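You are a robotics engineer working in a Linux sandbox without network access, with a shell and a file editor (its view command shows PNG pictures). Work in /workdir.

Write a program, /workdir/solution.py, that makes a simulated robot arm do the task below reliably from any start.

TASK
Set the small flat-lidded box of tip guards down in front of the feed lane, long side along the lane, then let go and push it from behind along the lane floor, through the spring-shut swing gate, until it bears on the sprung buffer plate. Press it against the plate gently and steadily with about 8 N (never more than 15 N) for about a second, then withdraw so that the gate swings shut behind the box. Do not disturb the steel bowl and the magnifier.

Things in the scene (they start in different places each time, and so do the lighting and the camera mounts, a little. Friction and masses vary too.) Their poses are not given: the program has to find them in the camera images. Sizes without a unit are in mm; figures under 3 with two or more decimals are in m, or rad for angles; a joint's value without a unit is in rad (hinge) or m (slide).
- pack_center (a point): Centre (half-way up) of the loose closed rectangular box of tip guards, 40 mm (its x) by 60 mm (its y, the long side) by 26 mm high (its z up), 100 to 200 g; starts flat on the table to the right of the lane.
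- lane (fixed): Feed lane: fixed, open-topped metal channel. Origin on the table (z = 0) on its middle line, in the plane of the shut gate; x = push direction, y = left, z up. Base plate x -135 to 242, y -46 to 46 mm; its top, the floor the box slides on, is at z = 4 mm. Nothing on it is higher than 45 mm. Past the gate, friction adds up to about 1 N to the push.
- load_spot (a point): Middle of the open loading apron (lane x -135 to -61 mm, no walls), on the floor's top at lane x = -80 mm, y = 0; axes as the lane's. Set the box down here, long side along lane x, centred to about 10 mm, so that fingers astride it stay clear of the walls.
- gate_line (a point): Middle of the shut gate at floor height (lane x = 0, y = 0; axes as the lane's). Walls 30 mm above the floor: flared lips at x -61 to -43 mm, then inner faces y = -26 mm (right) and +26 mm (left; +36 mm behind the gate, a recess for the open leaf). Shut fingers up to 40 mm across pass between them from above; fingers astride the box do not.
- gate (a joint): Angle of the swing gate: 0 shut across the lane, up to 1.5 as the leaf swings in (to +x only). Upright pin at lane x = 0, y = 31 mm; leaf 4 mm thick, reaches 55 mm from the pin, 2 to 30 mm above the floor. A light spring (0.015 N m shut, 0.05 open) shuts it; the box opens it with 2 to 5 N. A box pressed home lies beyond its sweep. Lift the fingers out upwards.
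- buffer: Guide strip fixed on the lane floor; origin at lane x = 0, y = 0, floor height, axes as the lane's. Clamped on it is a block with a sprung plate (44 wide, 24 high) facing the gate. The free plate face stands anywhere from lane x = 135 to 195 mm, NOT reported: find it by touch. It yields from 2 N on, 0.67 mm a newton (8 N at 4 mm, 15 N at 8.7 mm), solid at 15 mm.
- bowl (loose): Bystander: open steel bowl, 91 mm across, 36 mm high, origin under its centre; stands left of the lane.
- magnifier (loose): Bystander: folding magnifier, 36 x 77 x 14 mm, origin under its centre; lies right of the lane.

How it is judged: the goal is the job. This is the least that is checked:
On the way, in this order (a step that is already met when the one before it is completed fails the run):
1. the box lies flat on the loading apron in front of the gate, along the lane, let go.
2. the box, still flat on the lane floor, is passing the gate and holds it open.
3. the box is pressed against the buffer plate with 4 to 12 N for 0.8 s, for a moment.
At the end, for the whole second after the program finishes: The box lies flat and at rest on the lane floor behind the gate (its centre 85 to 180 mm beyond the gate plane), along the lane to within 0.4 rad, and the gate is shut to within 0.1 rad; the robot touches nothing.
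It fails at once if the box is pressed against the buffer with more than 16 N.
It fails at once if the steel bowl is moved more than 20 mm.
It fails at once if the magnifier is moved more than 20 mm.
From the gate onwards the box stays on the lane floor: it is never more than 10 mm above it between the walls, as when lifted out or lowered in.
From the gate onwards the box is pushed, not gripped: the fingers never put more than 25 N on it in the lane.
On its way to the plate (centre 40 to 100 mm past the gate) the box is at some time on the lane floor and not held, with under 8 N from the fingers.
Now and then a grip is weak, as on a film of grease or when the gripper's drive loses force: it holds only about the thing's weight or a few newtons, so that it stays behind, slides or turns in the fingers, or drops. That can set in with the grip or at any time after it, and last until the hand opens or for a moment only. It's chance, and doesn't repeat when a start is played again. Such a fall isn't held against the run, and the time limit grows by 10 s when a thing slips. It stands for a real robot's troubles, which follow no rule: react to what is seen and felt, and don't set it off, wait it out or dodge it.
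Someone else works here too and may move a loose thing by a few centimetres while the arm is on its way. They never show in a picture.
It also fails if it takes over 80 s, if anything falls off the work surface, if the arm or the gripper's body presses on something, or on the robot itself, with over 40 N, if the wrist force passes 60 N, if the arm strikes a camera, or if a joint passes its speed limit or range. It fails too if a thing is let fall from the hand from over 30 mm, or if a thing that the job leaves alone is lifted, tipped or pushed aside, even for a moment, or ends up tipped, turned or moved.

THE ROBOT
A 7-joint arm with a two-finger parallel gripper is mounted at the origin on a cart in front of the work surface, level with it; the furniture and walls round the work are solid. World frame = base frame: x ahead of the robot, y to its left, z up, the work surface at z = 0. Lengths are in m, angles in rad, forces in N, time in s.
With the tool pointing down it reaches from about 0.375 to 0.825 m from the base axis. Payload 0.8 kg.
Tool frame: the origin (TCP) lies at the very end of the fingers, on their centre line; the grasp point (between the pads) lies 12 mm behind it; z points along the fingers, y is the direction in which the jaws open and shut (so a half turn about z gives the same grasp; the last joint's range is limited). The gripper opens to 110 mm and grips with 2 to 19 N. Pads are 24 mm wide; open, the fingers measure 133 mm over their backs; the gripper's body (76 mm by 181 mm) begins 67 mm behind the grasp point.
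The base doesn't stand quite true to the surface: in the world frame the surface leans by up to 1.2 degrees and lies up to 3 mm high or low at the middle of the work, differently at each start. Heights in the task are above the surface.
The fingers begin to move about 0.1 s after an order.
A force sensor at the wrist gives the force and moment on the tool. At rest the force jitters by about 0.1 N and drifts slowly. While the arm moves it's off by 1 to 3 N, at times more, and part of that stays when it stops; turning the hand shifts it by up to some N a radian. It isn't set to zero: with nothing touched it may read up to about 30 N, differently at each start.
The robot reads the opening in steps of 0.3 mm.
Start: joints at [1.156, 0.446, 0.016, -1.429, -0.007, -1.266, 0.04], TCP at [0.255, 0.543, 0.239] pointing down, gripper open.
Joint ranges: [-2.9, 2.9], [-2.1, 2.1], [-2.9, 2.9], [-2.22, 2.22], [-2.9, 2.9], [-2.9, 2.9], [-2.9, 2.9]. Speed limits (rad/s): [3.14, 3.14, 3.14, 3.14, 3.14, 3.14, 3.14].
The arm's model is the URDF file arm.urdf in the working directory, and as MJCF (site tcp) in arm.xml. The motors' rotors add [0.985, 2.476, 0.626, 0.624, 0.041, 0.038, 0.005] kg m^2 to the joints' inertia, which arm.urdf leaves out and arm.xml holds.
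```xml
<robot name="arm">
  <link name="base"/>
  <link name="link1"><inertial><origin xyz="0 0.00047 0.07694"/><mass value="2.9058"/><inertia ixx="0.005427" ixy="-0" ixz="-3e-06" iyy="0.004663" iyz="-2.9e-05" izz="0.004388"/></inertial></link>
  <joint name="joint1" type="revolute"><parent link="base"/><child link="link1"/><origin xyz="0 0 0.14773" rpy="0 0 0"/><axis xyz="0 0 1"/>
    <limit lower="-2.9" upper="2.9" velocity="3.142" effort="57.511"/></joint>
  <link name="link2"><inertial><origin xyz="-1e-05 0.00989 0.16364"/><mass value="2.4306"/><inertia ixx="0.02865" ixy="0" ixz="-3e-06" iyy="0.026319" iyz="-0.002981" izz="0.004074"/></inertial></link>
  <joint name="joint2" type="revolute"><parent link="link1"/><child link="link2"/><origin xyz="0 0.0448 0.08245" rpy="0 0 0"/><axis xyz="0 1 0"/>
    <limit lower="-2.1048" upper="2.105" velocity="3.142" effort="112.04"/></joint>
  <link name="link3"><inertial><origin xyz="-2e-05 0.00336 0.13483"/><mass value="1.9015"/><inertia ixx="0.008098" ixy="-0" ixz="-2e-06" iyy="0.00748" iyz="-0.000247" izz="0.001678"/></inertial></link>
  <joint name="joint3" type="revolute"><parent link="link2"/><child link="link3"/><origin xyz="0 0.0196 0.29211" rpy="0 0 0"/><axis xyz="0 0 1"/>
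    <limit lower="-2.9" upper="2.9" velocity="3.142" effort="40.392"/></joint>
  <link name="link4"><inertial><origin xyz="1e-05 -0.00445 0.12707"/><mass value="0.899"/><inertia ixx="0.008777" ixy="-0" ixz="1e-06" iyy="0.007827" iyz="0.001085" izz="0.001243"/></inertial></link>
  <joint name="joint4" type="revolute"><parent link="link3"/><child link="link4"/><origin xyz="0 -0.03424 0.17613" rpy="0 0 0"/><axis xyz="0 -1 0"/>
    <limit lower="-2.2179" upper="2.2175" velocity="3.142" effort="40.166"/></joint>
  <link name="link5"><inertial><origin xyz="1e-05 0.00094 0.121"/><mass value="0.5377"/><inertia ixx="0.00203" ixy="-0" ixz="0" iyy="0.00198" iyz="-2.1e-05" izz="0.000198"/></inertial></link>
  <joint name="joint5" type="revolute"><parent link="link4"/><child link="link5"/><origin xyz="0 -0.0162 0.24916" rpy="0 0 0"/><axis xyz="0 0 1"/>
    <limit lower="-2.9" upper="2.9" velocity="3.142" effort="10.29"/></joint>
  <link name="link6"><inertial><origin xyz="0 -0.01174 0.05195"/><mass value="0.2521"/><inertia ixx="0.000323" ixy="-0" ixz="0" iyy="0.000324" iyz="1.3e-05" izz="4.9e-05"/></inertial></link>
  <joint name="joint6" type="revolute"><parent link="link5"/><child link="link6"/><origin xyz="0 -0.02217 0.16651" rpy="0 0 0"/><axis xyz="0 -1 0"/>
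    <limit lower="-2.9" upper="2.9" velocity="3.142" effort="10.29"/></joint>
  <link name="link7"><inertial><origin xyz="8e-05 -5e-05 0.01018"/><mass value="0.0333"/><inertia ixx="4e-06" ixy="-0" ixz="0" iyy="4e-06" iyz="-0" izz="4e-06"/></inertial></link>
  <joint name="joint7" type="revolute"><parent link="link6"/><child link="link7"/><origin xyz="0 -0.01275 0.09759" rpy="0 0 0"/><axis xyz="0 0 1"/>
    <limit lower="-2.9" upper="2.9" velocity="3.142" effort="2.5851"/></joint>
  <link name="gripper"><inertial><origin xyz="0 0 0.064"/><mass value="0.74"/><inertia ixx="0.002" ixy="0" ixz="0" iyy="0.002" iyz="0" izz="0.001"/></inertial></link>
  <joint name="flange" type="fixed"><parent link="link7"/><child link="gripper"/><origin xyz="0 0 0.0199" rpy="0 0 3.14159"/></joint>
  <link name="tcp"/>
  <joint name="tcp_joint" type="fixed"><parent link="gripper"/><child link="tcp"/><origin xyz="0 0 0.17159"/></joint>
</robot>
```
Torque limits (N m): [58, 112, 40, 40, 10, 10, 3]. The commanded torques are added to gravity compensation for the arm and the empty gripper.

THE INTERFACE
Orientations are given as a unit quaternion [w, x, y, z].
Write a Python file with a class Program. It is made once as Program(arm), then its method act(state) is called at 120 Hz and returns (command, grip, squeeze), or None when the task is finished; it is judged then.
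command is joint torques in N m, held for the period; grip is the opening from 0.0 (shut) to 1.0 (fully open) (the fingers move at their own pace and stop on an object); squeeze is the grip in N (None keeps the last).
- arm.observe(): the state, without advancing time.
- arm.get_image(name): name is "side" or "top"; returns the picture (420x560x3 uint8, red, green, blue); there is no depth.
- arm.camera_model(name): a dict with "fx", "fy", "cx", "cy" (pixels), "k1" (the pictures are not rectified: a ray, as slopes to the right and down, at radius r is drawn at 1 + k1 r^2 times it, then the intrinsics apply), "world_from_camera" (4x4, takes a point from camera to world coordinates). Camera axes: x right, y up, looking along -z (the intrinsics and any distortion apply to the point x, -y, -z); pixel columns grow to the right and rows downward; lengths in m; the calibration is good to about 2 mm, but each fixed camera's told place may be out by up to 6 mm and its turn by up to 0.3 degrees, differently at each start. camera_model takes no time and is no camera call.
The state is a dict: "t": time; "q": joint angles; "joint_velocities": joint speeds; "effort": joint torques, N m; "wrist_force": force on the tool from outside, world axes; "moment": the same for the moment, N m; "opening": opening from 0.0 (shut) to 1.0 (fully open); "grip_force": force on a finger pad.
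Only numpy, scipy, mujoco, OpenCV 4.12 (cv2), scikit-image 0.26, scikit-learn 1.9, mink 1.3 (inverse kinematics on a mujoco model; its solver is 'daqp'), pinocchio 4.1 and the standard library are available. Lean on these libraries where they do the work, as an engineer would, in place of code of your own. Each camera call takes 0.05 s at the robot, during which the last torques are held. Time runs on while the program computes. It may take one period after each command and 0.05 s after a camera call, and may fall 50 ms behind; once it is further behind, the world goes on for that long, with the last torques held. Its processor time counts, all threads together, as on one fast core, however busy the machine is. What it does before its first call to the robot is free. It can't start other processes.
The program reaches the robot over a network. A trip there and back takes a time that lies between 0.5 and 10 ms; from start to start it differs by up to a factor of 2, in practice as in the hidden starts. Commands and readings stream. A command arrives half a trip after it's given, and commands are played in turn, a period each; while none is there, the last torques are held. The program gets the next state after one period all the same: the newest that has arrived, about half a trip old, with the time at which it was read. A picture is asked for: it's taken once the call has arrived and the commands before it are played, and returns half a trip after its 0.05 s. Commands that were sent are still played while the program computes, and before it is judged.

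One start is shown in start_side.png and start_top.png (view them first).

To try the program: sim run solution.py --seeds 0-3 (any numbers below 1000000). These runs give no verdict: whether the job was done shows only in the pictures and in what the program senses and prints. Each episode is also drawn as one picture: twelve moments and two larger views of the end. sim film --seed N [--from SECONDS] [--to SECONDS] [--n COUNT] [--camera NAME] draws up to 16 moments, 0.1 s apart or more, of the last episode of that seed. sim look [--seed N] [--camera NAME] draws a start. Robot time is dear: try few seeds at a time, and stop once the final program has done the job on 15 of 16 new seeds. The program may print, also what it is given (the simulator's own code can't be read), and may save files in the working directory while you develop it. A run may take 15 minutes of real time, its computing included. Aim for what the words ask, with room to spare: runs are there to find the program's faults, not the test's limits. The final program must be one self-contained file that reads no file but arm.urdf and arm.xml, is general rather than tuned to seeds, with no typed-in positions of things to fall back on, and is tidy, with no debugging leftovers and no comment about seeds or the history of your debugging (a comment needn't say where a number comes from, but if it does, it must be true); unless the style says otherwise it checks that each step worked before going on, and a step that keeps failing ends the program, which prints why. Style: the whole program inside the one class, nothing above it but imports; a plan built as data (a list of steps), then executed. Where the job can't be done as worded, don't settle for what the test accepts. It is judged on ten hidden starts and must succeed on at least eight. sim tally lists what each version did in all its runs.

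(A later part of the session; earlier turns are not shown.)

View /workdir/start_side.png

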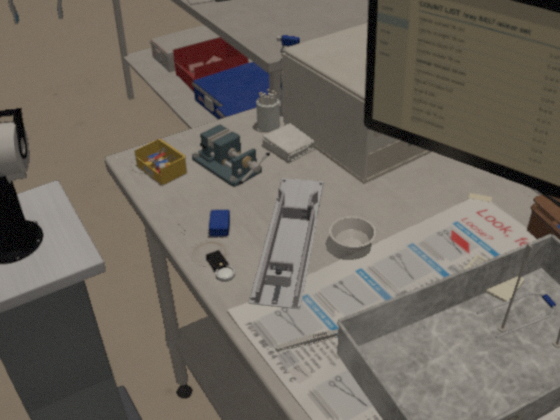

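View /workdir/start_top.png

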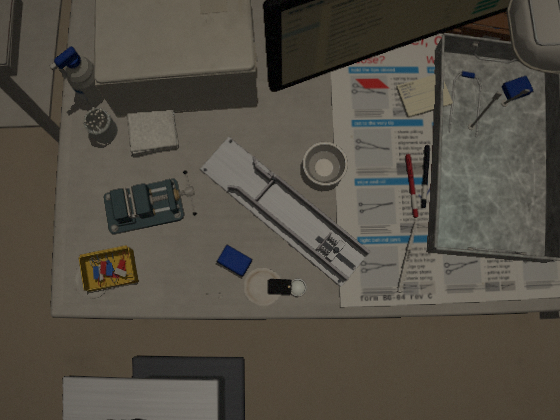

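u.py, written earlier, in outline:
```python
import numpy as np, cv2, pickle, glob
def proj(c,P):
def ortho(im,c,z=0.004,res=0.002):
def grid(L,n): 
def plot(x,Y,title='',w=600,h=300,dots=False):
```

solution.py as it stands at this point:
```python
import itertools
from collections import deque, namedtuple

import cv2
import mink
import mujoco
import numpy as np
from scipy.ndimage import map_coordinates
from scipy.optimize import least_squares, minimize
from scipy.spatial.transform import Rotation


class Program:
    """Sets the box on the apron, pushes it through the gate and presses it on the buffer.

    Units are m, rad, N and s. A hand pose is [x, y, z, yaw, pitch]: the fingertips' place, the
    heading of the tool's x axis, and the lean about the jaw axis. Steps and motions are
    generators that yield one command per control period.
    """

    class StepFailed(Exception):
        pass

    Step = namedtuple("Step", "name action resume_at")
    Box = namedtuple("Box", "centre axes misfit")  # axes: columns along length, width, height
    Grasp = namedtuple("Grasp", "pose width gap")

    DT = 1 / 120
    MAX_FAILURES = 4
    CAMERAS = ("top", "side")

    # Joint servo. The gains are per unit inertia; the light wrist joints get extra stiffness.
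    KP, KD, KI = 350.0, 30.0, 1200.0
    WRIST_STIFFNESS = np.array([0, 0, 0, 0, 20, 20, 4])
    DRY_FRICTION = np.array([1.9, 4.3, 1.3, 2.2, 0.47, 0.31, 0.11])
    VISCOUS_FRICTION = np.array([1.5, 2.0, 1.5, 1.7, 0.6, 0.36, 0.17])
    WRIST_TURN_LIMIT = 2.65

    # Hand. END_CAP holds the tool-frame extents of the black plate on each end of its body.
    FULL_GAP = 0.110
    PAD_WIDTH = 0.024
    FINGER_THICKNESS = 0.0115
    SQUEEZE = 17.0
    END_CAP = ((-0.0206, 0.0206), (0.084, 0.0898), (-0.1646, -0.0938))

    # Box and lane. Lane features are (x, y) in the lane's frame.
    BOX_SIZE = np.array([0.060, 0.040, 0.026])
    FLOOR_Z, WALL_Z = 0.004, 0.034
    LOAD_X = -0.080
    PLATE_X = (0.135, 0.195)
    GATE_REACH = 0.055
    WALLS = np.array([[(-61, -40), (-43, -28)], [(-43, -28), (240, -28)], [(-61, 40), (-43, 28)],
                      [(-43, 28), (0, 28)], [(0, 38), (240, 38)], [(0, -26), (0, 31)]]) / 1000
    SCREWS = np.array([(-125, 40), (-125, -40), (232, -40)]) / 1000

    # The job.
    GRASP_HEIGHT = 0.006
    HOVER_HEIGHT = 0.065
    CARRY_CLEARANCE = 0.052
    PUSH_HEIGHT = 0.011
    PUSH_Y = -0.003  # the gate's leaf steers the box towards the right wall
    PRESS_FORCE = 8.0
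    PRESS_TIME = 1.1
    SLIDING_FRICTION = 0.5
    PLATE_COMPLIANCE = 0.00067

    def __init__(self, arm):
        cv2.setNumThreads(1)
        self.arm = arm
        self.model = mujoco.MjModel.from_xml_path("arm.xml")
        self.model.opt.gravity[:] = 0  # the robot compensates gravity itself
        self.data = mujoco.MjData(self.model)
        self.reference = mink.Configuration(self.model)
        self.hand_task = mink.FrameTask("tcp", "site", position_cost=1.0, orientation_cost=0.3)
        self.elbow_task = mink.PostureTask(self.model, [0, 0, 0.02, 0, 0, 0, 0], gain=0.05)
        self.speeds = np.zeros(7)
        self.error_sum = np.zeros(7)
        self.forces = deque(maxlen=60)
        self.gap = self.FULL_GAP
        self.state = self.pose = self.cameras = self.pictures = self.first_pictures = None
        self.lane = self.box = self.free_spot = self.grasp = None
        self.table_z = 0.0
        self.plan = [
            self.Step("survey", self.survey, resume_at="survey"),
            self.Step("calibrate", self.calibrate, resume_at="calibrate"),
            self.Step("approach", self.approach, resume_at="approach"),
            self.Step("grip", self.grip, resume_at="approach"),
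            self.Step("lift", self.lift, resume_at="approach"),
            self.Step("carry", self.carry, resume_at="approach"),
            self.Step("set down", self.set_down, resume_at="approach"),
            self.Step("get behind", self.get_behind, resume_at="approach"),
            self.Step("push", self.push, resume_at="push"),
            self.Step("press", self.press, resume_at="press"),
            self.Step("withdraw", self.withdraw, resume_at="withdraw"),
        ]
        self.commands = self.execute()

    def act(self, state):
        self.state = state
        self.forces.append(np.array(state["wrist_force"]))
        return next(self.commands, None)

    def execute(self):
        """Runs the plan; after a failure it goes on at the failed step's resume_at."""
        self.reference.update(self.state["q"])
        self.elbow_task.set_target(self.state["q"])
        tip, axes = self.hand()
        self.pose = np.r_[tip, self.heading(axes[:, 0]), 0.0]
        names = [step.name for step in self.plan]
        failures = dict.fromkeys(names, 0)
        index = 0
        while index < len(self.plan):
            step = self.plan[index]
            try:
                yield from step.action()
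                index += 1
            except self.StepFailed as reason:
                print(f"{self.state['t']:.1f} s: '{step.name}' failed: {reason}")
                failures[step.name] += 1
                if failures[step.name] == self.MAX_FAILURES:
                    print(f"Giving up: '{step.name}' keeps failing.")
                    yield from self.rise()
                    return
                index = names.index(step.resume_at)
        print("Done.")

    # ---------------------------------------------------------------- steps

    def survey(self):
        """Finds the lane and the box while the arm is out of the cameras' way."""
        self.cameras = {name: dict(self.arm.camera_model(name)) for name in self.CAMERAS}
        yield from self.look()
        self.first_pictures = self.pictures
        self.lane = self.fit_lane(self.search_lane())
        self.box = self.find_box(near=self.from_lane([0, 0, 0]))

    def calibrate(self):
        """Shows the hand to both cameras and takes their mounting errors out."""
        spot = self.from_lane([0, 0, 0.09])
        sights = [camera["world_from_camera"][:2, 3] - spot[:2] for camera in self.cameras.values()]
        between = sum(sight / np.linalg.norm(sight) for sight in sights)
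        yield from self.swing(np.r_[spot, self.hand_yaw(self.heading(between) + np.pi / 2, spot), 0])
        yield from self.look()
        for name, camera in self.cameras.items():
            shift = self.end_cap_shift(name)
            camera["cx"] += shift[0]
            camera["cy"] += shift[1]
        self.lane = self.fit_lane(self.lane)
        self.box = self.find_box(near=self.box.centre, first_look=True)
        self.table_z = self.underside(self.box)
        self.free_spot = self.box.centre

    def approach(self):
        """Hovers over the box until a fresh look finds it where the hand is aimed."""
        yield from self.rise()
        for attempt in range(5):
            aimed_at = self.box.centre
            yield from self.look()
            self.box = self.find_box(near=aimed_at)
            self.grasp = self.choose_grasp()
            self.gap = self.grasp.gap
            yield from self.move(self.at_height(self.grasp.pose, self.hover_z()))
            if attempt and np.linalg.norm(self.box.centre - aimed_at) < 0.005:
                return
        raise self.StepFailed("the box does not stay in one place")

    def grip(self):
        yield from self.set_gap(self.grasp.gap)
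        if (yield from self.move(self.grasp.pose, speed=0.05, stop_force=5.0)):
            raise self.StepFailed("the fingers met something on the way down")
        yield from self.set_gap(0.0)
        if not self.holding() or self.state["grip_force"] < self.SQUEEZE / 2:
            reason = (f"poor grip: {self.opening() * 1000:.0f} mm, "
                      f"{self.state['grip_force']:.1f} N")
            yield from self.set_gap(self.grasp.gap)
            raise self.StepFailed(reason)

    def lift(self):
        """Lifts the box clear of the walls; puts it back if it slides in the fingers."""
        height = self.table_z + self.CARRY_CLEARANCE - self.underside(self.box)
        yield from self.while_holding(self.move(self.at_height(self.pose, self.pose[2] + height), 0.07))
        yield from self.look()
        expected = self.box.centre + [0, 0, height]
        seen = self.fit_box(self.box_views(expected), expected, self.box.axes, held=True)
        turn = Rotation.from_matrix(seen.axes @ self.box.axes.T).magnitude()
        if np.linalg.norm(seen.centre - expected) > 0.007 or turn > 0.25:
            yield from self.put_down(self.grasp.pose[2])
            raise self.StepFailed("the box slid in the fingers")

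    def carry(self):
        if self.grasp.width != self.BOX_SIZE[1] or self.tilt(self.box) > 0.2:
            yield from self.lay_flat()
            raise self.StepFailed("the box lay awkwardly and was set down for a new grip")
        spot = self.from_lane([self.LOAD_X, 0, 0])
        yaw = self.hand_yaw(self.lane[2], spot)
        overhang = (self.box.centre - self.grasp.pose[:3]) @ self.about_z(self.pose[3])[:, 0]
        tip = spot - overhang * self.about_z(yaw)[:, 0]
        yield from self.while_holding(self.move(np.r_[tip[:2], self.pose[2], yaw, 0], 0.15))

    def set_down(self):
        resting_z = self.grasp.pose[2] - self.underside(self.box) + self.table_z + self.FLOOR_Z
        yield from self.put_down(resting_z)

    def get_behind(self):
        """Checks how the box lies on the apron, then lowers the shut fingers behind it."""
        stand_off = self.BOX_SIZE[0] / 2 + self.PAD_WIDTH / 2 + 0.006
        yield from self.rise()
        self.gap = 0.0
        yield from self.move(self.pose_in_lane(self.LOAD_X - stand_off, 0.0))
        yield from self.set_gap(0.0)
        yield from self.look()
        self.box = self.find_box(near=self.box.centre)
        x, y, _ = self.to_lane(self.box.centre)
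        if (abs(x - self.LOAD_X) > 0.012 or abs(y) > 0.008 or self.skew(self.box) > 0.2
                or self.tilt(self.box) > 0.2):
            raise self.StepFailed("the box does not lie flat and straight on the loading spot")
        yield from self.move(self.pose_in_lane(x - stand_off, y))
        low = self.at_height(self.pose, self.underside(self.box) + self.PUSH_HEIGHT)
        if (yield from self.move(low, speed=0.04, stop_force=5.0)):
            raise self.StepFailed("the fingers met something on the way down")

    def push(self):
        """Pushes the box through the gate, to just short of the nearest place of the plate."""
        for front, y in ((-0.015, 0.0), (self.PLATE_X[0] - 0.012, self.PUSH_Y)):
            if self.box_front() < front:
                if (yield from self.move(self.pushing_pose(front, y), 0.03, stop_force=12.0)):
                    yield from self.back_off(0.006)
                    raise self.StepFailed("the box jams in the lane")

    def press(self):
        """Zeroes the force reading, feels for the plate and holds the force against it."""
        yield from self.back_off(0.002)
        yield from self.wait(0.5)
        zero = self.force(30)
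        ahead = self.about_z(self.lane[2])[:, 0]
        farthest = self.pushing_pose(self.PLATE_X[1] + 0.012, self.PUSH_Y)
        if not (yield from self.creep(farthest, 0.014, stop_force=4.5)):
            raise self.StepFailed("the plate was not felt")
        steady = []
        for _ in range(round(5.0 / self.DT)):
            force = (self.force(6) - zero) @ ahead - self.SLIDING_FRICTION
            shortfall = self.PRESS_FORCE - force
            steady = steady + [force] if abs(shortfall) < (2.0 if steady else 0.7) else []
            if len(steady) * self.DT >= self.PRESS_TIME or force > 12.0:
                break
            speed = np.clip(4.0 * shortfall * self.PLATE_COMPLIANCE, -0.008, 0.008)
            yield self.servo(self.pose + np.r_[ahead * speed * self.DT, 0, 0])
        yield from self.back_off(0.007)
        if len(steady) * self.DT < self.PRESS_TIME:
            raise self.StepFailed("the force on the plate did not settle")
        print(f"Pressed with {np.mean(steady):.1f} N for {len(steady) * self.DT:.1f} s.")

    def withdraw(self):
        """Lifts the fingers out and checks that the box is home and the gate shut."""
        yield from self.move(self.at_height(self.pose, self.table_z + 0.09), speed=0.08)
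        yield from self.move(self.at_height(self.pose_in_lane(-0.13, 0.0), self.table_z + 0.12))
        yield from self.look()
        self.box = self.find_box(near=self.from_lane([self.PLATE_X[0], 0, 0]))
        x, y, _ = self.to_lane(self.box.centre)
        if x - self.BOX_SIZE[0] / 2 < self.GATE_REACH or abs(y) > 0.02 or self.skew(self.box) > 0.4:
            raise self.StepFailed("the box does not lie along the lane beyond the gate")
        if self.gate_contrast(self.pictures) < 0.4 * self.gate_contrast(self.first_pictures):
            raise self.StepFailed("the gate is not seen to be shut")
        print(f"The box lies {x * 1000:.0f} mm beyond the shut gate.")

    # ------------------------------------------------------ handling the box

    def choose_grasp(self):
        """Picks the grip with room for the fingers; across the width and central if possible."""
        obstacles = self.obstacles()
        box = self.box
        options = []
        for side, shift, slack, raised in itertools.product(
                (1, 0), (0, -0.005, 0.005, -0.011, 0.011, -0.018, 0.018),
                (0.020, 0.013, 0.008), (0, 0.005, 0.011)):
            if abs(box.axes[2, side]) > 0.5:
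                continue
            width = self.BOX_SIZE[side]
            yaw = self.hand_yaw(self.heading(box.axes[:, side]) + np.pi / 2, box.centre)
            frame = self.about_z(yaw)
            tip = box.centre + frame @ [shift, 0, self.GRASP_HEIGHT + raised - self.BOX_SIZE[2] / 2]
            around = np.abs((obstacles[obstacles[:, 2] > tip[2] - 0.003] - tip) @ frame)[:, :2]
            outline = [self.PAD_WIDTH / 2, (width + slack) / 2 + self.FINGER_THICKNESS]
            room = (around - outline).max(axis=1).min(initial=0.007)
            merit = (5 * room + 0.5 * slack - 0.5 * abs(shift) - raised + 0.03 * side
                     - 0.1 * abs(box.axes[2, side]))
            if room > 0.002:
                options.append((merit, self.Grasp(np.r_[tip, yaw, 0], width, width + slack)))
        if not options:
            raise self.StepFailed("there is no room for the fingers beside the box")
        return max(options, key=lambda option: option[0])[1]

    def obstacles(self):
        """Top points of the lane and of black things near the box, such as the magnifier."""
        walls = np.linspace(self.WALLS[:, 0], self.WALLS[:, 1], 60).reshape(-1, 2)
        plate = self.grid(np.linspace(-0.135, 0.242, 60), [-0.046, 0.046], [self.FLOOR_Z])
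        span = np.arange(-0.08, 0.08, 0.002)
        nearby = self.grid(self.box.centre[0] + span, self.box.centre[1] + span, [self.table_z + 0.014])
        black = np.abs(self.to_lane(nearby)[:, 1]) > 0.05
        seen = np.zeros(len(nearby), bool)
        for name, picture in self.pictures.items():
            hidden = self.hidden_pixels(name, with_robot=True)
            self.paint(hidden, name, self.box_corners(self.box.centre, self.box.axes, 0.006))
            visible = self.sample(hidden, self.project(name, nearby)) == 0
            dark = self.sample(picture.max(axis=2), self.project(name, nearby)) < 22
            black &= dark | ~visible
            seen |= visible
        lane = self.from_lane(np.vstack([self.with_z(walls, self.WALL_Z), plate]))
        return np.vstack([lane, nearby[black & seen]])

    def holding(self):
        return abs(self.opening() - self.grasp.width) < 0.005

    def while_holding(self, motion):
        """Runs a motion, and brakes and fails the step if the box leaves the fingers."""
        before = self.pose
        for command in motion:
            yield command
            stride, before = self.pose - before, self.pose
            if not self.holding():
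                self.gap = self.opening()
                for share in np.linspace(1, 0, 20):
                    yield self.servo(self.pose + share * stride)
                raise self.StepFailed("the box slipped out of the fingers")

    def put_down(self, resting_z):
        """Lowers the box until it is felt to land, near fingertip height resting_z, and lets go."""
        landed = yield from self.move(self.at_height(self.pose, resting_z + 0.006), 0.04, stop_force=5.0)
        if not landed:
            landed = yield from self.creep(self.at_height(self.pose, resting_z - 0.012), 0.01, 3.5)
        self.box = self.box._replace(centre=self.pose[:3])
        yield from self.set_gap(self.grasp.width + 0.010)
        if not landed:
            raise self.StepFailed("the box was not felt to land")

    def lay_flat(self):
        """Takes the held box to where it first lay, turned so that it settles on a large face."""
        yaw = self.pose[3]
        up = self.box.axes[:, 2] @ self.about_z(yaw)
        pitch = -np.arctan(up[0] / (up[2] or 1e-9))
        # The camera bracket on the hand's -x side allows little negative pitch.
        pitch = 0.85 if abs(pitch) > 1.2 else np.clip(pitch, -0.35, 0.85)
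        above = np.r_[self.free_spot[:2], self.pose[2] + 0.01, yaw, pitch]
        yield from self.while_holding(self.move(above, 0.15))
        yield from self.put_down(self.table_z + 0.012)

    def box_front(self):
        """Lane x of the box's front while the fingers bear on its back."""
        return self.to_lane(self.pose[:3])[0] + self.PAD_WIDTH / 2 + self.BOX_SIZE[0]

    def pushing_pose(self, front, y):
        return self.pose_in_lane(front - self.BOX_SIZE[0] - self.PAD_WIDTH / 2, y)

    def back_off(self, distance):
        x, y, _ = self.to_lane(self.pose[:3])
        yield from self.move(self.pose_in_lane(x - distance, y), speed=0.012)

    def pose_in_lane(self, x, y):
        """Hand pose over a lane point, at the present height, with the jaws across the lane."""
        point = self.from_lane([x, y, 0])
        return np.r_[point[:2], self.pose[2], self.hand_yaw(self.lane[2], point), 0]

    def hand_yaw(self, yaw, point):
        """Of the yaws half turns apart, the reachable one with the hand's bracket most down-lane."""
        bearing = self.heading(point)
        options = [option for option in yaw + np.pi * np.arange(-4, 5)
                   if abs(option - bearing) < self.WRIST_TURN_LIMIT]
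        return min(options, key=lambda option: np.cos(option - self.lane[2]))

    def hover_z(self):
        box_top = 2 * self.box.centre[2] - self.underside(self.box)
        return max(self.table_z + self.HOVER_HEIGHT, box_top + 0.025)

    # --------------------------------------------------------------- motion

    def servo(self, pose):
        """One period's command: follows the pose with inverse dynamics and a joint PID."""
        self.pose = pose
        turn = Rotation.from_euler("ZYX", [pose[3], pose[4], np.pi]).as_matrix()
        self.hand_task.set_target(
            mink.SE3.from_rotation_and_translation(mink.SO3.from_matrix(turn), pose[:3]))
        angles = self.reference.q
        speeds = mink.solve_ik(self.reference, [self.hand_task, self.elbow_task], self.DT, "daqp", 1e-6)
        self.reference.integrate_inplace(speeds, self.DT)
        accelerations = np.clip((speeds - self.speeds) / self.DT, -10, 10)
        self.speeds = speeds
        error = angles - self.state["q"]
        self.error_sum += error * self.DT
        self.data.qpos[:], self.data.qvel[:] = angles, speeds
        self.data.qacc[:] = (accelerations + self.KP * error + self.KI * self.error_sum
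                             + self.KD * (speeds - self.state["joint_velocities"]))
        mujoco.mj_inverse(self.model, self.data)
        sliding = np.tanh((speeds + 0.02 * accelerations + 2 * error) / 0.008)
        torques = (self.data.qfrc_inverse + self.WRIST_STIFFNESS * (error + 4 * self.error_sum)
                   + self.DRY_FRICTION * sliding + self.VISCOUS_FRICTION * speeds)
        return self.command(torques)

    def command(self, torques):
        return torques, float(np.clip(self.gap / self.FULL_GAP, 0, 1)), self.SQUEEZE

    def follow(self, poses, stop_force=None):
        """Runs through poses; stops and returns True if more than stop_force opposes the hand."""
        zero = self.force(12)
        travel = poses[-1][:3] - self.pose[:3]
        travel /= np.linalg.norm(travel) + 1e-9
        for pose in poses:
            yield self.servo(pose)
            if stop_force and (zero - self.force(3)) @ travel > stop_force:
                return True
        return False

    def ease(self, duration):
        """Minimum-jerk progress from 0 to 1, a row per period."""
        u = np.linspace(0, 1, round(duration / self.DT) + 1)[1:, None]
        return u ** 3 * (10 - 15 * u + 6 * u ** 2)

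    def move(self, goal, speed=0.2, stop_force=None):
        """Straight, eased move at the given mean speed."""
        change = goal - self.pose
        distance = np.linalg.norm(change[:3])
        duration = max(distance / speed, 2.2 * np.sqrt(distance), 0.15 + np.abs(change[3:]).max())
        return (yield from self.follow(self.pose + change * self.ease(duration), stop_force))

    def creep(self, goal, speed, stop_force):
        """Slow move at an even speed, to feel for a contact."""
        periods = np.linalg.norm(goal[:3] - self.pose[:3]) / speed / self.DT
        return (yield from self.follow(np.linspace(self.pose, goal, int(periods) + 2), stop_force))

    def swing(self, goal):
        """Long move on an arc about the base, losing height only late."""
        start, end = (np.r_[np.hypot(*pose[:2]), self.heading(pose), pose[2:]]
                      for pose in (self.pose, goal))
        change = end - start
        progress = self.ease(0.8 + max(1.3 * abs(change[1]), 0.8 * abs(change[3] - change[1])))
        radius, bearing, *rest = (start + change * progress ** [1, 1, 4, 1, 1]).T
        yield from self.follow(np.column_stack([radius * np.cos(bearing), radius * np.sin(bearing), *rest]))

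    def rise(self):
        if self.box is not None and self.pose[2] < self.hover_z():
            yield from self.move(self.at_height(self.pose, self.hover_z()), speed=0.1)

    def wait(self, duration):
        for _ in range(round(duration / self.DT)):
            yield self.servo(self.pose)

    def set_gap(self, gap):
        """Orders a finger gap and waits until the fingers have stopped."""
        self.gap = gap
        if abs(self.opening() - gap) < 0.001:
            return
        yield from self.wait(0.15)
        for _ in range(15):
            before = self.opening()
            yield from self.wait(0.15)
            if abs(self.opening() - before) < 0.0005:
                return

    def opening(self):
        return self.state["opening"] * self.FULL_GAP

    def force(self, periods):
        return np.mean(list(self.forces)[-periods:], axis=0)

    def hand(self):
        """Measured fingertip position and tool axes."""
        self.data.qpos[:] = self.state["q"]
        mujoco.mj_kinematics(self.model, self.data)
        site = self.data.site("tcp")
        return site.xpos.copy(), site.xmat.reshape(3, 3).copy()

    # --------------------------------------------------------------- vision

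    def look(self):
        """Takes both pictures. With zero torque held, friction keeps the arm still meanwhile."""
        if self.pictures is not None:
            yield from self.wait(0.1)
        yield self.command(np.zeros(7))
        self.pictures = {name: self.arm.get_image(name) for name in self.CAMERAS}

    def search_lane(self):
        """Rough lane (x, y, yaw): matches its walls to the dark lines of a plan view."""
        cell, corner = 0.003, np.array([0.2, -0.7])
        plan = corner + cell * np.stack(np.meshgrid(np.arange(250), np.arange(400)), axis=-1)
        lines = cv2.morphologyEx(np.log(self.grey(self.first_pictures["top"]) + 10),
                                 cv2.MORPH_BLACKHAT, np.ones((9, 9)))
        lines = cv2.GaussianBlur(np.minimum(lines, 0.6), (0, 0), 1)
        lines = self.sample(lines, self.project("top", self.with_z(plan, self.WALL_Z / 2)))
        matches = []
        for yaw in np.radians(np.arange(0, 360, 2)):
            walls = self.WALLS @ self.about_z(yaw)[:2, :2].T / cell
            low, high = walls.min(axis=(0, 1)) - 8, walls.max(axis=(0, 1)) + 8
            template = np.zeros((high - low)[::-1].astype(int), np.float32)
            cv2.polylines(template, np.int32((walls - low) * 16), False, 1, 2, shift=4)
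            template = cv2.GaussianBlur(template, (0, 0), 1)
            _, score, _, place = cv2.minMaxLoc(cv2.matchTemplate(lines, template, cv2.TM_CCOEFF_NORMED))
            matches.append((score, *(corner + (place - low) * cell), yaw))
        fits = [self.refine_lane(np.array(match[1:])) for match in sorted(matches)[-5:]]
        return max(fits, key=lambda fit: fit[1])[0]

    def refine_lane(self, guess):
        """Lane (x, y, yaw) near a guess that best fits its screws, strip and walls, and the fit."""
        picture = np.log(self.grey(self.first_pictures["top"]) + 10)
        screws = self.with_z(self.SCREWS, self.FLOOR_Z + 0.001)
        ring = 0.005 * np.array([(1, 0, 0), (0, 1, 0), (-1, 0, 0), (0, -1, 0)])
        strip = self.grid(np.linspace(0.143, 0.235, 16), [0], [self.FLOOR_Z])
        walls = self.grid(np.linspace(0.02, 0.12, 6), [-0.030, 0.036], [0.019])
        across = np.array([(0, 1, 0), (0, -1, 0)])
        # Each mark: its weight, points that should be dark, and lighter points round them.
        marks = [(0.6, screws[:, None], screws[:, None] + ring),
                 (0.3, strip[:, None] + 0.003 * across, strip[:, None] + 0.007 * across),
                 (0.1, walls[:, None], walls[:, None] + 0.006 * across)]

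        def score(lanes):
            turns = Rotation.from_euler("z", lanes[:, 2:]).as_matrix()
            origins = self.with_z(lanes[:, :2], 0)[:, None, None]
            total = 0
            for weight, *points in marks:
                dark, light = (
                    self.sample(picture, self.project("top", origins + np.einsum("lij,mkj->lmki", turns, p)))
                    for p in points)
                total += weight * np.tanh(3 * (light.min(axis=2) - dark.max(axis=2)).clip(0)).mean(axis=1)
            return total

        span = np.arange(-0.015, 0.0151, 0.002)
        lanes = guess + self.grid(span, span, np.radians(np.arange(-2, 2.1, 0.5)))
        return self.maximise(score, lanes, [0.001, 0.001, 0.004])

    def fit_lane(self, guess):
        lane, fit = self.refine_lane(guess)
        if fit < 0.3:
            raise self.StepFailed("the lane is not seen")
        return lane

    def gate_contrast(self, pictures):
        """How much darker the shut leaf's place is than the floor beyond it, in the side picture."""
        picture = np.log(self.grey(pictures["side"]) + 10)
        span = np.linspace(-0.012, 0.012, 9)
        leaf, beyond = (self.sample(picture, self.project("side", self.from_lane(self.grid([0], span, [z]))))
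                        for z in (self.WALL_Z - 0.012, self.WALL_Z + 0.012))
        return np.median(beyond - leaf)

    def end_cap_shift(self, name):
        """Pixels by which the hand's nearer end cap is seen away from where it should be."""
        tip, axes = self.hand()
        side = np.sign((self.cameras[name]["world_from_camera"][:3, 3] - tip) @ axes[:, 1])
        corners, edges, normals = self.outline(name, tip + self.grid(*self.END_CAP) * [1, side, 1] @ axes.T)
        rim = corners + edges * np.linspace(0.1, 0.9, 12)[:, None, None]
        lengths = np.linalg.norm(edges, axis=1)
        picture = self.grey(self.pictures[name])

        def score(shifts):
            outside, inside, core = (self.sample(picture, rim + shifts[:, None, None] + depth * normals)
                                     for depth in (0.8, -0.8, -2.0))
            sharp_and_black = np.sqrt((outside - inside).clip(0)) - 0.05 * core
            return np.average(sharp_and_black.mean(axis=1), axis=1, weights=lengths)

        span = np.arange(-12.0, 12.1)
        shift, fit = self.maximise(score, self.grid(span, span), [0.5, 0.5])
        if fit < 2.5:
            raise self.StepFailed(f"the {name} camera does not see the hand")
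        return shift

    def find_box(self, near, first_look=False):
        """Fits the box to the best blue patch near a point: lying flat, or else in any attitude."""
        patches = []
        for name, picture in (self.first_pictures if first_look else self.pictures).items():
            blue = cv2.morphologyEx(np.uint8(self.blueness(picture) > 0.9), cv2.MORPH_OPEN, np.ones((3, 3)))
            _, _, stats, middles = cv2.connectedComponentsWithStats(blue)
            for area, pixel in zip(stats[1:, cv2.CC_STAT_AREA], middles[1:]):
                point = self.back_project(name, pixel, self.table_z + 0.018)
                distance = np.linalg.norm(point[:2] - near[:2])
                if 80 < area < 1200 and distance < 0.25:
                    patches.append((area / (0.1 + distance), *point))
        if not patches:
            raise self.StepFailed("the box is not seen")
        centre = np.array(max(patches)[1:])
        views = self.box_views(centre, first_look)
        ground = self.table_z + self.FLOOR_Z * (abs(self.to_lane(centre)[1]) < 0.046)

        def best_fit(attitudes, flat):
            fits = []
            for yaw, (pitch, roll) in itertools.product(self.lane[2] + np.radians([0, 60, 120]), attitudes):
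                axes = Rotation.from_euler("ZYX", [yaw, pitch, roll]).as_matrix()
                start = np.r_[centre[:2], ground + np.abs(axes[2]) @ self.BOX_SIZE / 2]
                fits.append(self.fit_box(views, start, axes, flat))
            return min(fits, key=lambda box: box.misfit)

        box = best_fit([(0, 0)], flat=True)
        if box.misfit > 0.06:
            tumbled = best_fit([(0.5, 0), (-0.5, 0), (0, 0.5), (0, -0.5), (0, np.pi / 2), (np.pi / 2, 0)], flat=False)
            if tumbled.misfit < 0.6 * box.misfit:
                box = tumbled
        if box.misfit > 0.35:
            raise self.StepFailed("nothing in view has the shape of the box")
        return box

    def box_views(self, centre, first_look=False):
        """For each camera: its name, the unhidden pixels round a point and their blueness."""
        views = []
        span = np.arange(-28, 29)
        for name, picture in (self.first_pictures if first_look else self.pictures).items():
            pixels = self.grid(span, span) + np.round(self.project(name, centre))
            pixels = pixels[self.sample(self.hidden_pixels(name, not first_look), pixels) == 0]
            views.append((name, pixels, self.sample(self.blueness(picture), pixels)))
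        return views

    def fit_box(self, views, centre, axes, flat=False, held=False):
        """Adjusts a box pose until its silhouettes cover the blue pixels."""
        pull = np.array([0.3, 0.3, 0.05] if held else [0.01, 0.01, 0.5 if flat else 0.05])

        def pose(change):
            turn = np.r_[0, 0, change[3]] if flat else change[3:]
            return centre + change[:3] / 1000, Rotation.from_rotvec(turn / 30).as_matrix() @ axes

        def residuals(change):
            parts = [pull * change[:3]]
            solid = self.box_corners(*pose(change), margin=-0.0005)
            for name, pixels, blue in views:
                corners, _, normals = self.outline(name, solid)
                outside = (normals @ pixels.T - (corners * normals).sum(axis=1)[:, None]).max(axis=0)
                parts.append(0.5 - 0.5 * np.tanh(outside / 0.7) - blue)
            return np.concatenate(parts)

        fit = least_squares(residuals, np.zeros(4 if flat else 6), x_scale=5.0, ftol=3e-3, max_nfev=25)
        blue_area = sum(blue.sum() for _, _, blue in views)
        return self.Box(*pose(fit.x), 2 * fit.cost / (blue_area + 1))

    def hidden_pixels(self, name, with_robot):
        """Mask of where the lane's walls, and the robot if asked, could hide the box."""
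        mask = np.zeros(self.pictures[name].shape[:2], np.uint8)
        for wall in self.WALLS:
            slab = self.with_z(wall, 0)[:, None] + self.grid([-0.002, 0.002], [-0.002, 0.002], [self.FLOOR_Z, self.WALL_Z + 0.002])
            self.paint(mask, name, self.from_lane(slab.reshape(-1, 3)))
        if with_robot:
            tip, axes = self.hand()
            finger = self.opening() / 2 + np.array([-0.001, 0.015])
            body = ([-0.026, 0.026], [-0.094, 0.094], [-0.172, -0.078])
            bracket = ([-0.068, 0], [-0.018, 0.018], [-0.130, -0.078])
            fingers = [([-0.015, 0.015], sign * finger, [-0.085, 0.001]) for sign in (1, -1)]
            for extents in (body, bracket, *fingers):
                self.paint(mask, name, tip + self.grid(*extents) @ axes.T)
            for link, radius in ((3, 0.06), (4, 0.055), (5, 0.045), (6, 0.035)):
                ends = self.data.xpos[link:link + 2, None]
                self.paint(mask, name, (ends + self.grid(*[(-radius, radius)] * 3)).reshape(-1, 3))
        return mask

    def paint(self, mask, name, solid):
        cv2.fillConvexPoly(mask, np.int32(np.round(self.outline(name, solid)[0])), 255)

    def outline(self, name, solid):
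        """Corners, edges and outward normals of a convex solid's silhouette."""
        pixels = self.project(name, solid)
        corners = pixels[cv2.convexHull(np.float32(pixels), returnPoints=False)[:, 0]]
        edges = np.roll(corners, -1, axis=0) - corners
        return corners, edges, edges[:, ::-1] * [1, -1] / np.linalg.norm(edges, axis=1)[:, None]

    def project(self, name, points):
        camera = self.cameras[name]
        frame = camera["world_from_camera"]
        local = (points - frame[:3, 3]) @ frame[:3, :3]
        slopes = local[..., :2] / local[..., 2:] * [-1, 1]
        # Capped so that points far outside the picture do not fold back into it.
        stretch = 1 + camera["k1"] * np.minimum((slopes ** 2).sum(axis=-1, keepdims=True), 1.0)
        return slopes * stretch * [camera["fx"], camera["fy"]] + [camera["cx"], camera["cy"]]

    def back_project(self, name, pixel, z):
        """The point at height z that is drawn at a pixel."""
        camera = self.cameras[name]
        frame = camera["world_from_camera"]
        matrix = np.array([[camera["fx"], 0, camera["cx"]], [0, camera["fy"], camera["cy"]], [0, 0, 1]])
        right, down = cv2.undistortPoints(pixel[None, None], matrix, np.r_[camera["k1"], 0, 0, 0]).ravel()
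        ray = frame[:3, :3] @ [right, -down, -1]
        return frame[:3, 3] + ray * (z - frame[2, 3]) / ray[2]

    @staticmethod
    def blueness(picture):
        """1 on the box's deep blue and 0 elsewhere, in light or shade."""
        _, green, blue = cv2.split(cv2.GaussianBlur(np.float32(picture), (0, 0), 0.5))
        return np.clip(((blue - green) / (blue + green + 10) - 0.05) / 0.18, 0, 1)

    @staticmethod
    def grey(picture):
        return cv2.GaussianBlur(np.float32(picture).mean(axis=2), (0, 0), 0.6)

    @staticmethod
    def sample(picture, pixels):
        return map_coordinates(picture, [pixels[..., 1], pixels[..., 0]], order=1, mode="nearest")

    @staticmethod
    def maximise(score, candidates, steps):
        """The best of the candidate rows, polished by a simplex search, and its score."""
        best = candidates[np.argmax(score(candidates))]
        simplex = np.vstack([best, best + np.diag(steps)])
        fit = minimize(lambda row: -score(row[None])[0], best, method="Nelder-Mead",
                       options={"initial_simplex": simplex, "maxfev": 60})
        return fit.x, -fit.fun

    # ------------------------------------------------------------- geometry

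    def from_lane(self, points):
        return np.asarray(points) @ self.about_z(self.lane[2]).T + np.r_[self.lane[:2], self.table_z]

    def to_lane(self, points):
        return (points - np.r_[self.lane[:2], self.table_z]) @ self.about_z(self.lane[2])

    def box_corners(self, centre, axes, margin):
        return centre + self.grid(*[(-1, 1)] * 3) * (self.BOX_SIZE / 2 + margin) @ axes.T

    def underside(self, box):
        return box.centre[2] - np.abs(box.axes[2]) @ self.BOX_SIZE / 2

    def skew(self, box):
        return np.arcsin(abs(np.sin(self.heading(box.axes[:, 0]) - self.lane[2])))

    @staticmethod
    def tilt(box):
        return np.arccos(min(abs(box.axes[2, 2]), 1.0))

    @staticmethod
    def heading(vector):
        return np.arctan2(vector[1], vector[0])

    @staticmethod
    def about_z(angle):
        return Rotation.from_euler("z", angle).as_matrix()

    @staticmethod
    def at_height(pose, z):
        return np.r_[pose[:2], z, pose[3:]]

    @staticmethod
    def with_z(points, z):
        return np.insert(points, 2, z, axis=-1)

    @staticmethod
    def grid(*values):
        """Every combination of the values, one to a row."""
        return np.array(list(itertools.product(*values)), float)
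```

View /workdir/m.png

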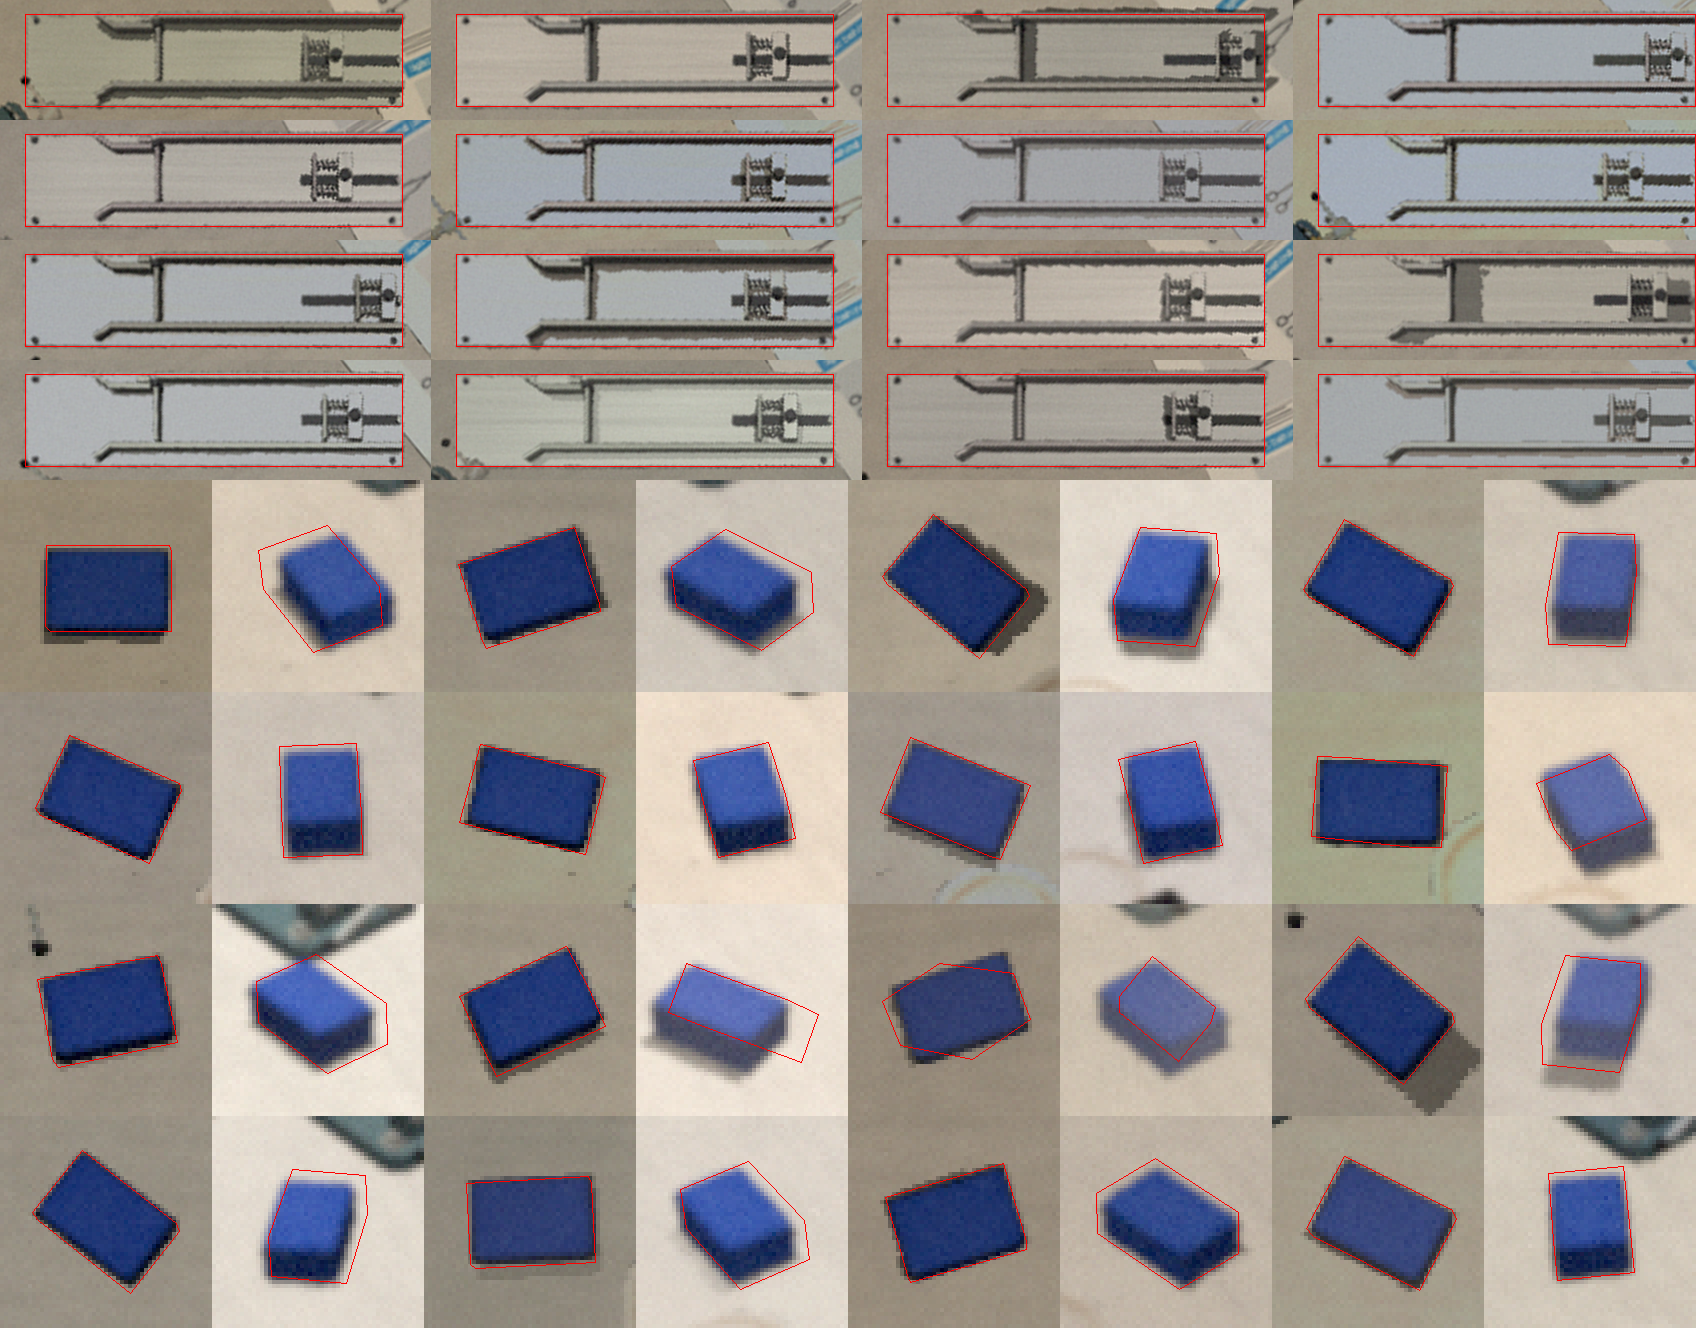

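```bash
cd /workdir; python - <<'E'
s=open('solution.py').read()
def rep(a,b):
    global s
    assert s.count(a)==1,a
    s=s.replace(a,b)
rep("        self.box = self.find_box(near=self.from_lane([0, 0, 0]))\n","")
rep("Finds the lane and the box while the arm is out of the cameras' way.","Takes pictures while the arm is out of the cameras' way and finds the lane in them.")
rep("find_box(near=self.box.centre, first_look=True)","find_box(near=spot, first_look=True)")
rep("Shows the hand to both cameras and takes their mounting errors out.","Corrects both cameras by where they see the hand, then locates the lane and the box.")
rep("self.blueness(picture) > 0.9","self.blueness(picture) > 0.1")
rep("""            views.append((name, pixels, self.sample(self.blueness(picture), pixels)))
""","""            blueness = self.sample(self.blueness(picture), pixels)
            blue = blueness > 0.1
            if 30 < blue.sum() < len(blue):
                ground, full = np.median(blueness[~blue]), np.median(blueness[blue])
                share = ((blueness - ground) / (full - ground) - 0.2) / 0.4
                views.append((name, pixels, share.clip(0, 1)))
""")
rep("round a point and their blueness","round a point, the box's share of each")
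rep('"""1 on the box\'s deep blue and 0 elsewhere, in light or shade."""','"""Excess of blue over green, which is much the same in light and shade."""')
rep("np.clip(((blue - green) / (blue + green + 10) - 0.05) / 0.18, 0, 1)","(blue - green) / (blue + green + 10)")
rep("2 * fit.cost / (blue_area + 1)","(2 * fit.cost + 1) / (blue_area + 1)")
rep("if fit < 0.3:","if fit < 0.42:")
open('solution.py','w').write(s)
E
cat > off2.py <<'E'
from u import *
from solution import Program
W=[]
for d in D:
  for n in ('top','side'):
    p=Program(None); p.state=d['st']; p.cameras={n:dict(d[n][1]) for n in p.CAMERAS}; p.first_pictures={n:d[n][0] for n in p.CAMERAS}; p.pictures={n:d[n][0]}
    if n=='top': l=p.search_lane()
    p.lane=l; b=p.find_box(p.from_lane([0,0,0]))
    u,v=p.project(n,b.centre).astype(int)-26; bl=p.blueness(d[n][0])
    print(n,(p.to_lane(b.centre)*1e3).round(),round(np.degrees(p.heading(b.axes[:,0]))%180,1),round(b.misfit,3),round(p.tilt(b),2),bl[v+22:v+30,u+22:u+30].mean().round(2),bl[v:v+4,u:u+4].mean().round(2),p.sample(bl,p.project(n,p.from_lane([[-.1,0,0]]))).round(2),end=' | ' if n=='top' else '\n')
    _,px,sh=p.box_views(b.centre)[0]; a=np.full((420,560,3),80,'u1'); a[px[:,1].astype(int),px[:,0].astype(int)]=sh[:,None]*160
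    for im in (d[n][0],a):
        m=cv2.resize(im[v:v+53,u:u+53],None,fx=4,fy=4,interpolation=0)
        cv2.polylines(m,[((p.outline(n,p.box_corners(b.centre,b.axes,0))[0]-[u,v]+.5)*4).astype('i4')],True,(255,0,0)); W.append(m)
cv2.imwrite('m.png',cv2.convertScaleAbs(grid(W[16:56],8)[...,::-1],alpha=1.5))
E
python off2.py
```

View /workdir/m.png

```text
top [  -5. -141.   13.] 88.7 0.015 0.0 0.3 -0.08 [-0.07] | side [ -30. -130.  -14.] 85.0 0.026 0.14 0.28 -0.05 [-0.04]
top [  19. -145.   13.] 107.3 0.02 0.0 0.32 -0.05 [-0.04] | side [ -42. -165.  -35.] 104.5 0.031 0.07 0.29 -0.03 [-0.02]
top [  18. -127.   12.] 48.6 0.021 0.0 0.32 -0.06 [-0.03] | side [  10. -134.   11.] 52.9 0.06 0.0 0.29 -0.03 [-0.01]
top [  18. -142.   12.] 55.6 0.024 0.0 0.33 -0.06 [0.02] | side [  -3. -145.   -1.] 58.5 0.025 0.16 0.24 -0.04 [-0.02]
top [ -22. -141.   12.] 65.2 0.029 0.0 0.33 -0.04 [-0.03] | side [ -43. -141.   -6.] 65.3 0.024 0.1 0.3 -0.03 [-0.02]
top [ -24. -129.   12.] 75.1 0.031 0.0 0.32 -0.07 [0.02] | side [ -55. -133.   -5.] 73.6 0.023 0.12 0.28 -0.04 [-0.03]
top [  48. -131.   12.] 72.0 0.022 0.0 0.27 -0.04 [0.] | side [  18. -136.   -0.] 70.0 0.018 0.12 0.31 -0.02 [-0.]
top [  39. -142.   12.] 82.7 0.022 0.0 0.3 -0.08 [0.03] | side [  13. -140.  -11.] 79.2 0.031 0.19 0.2 -0.05 [-0.02]
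top [  -5. -121.   12.] 100.9 0.024 0.0 0.33 -0.05 [0.01] | side [ -70. -142.  -30.] 96.5 0.041 0.14 0.28 -0.03 [-0.01]
top [  25. -118.   12.] 118.3 0.025 0.0 0.33 -0.06 [-0.] | side [ -32. -133.  -37.] 128.7 0.049 0.29 0.23 -0.03 [-0.02]
top [  10. -153.   13.] 100.7 0.021 0.0 0.25 -0.06 [-0.03] | side [ -60. -177.  -34.] 97.4 0.037 0.07 0.18 -0.05 [-0.03]
top [ -18. -118.   12.] 51.7 0.026 0.0 0.33 -0.05 [-0.04] | side [ -50. -121.   -4.] 54.8 0.024 0.13 0.21 -0.03 [-0.02]
top [  -2. -149.   12.] 54.0 0.031 0.0 0.34 -0.05 [0.] | side [ -22. -162.   -8.] 58.2 0.031 0.15 0.3 -0.03 [-0.01]
top [  29. -138.   12.] 91.6 0.02 0.0 0.27 -0.05 [-0.04] | side [  -8. -153.  -17.] 88.5 0.029 0.11 0.3 -0.03 [-0.01]
top [  21. -136.   13.] 107.4 0.02 0.0 0.32 -0.06 [-0.03] | side [ -39. -132.  -46.] 106.9 0.04 0.11 0.29 -0.04 [-0.01]
top [  15. -153.   12.] 66.6 0.041 0.0 0.25 -0.05 [0.01] | side [  -1. -159.   -4.] 66.2 0.024 0.12 0.3 -0.04 [-0.02]
```

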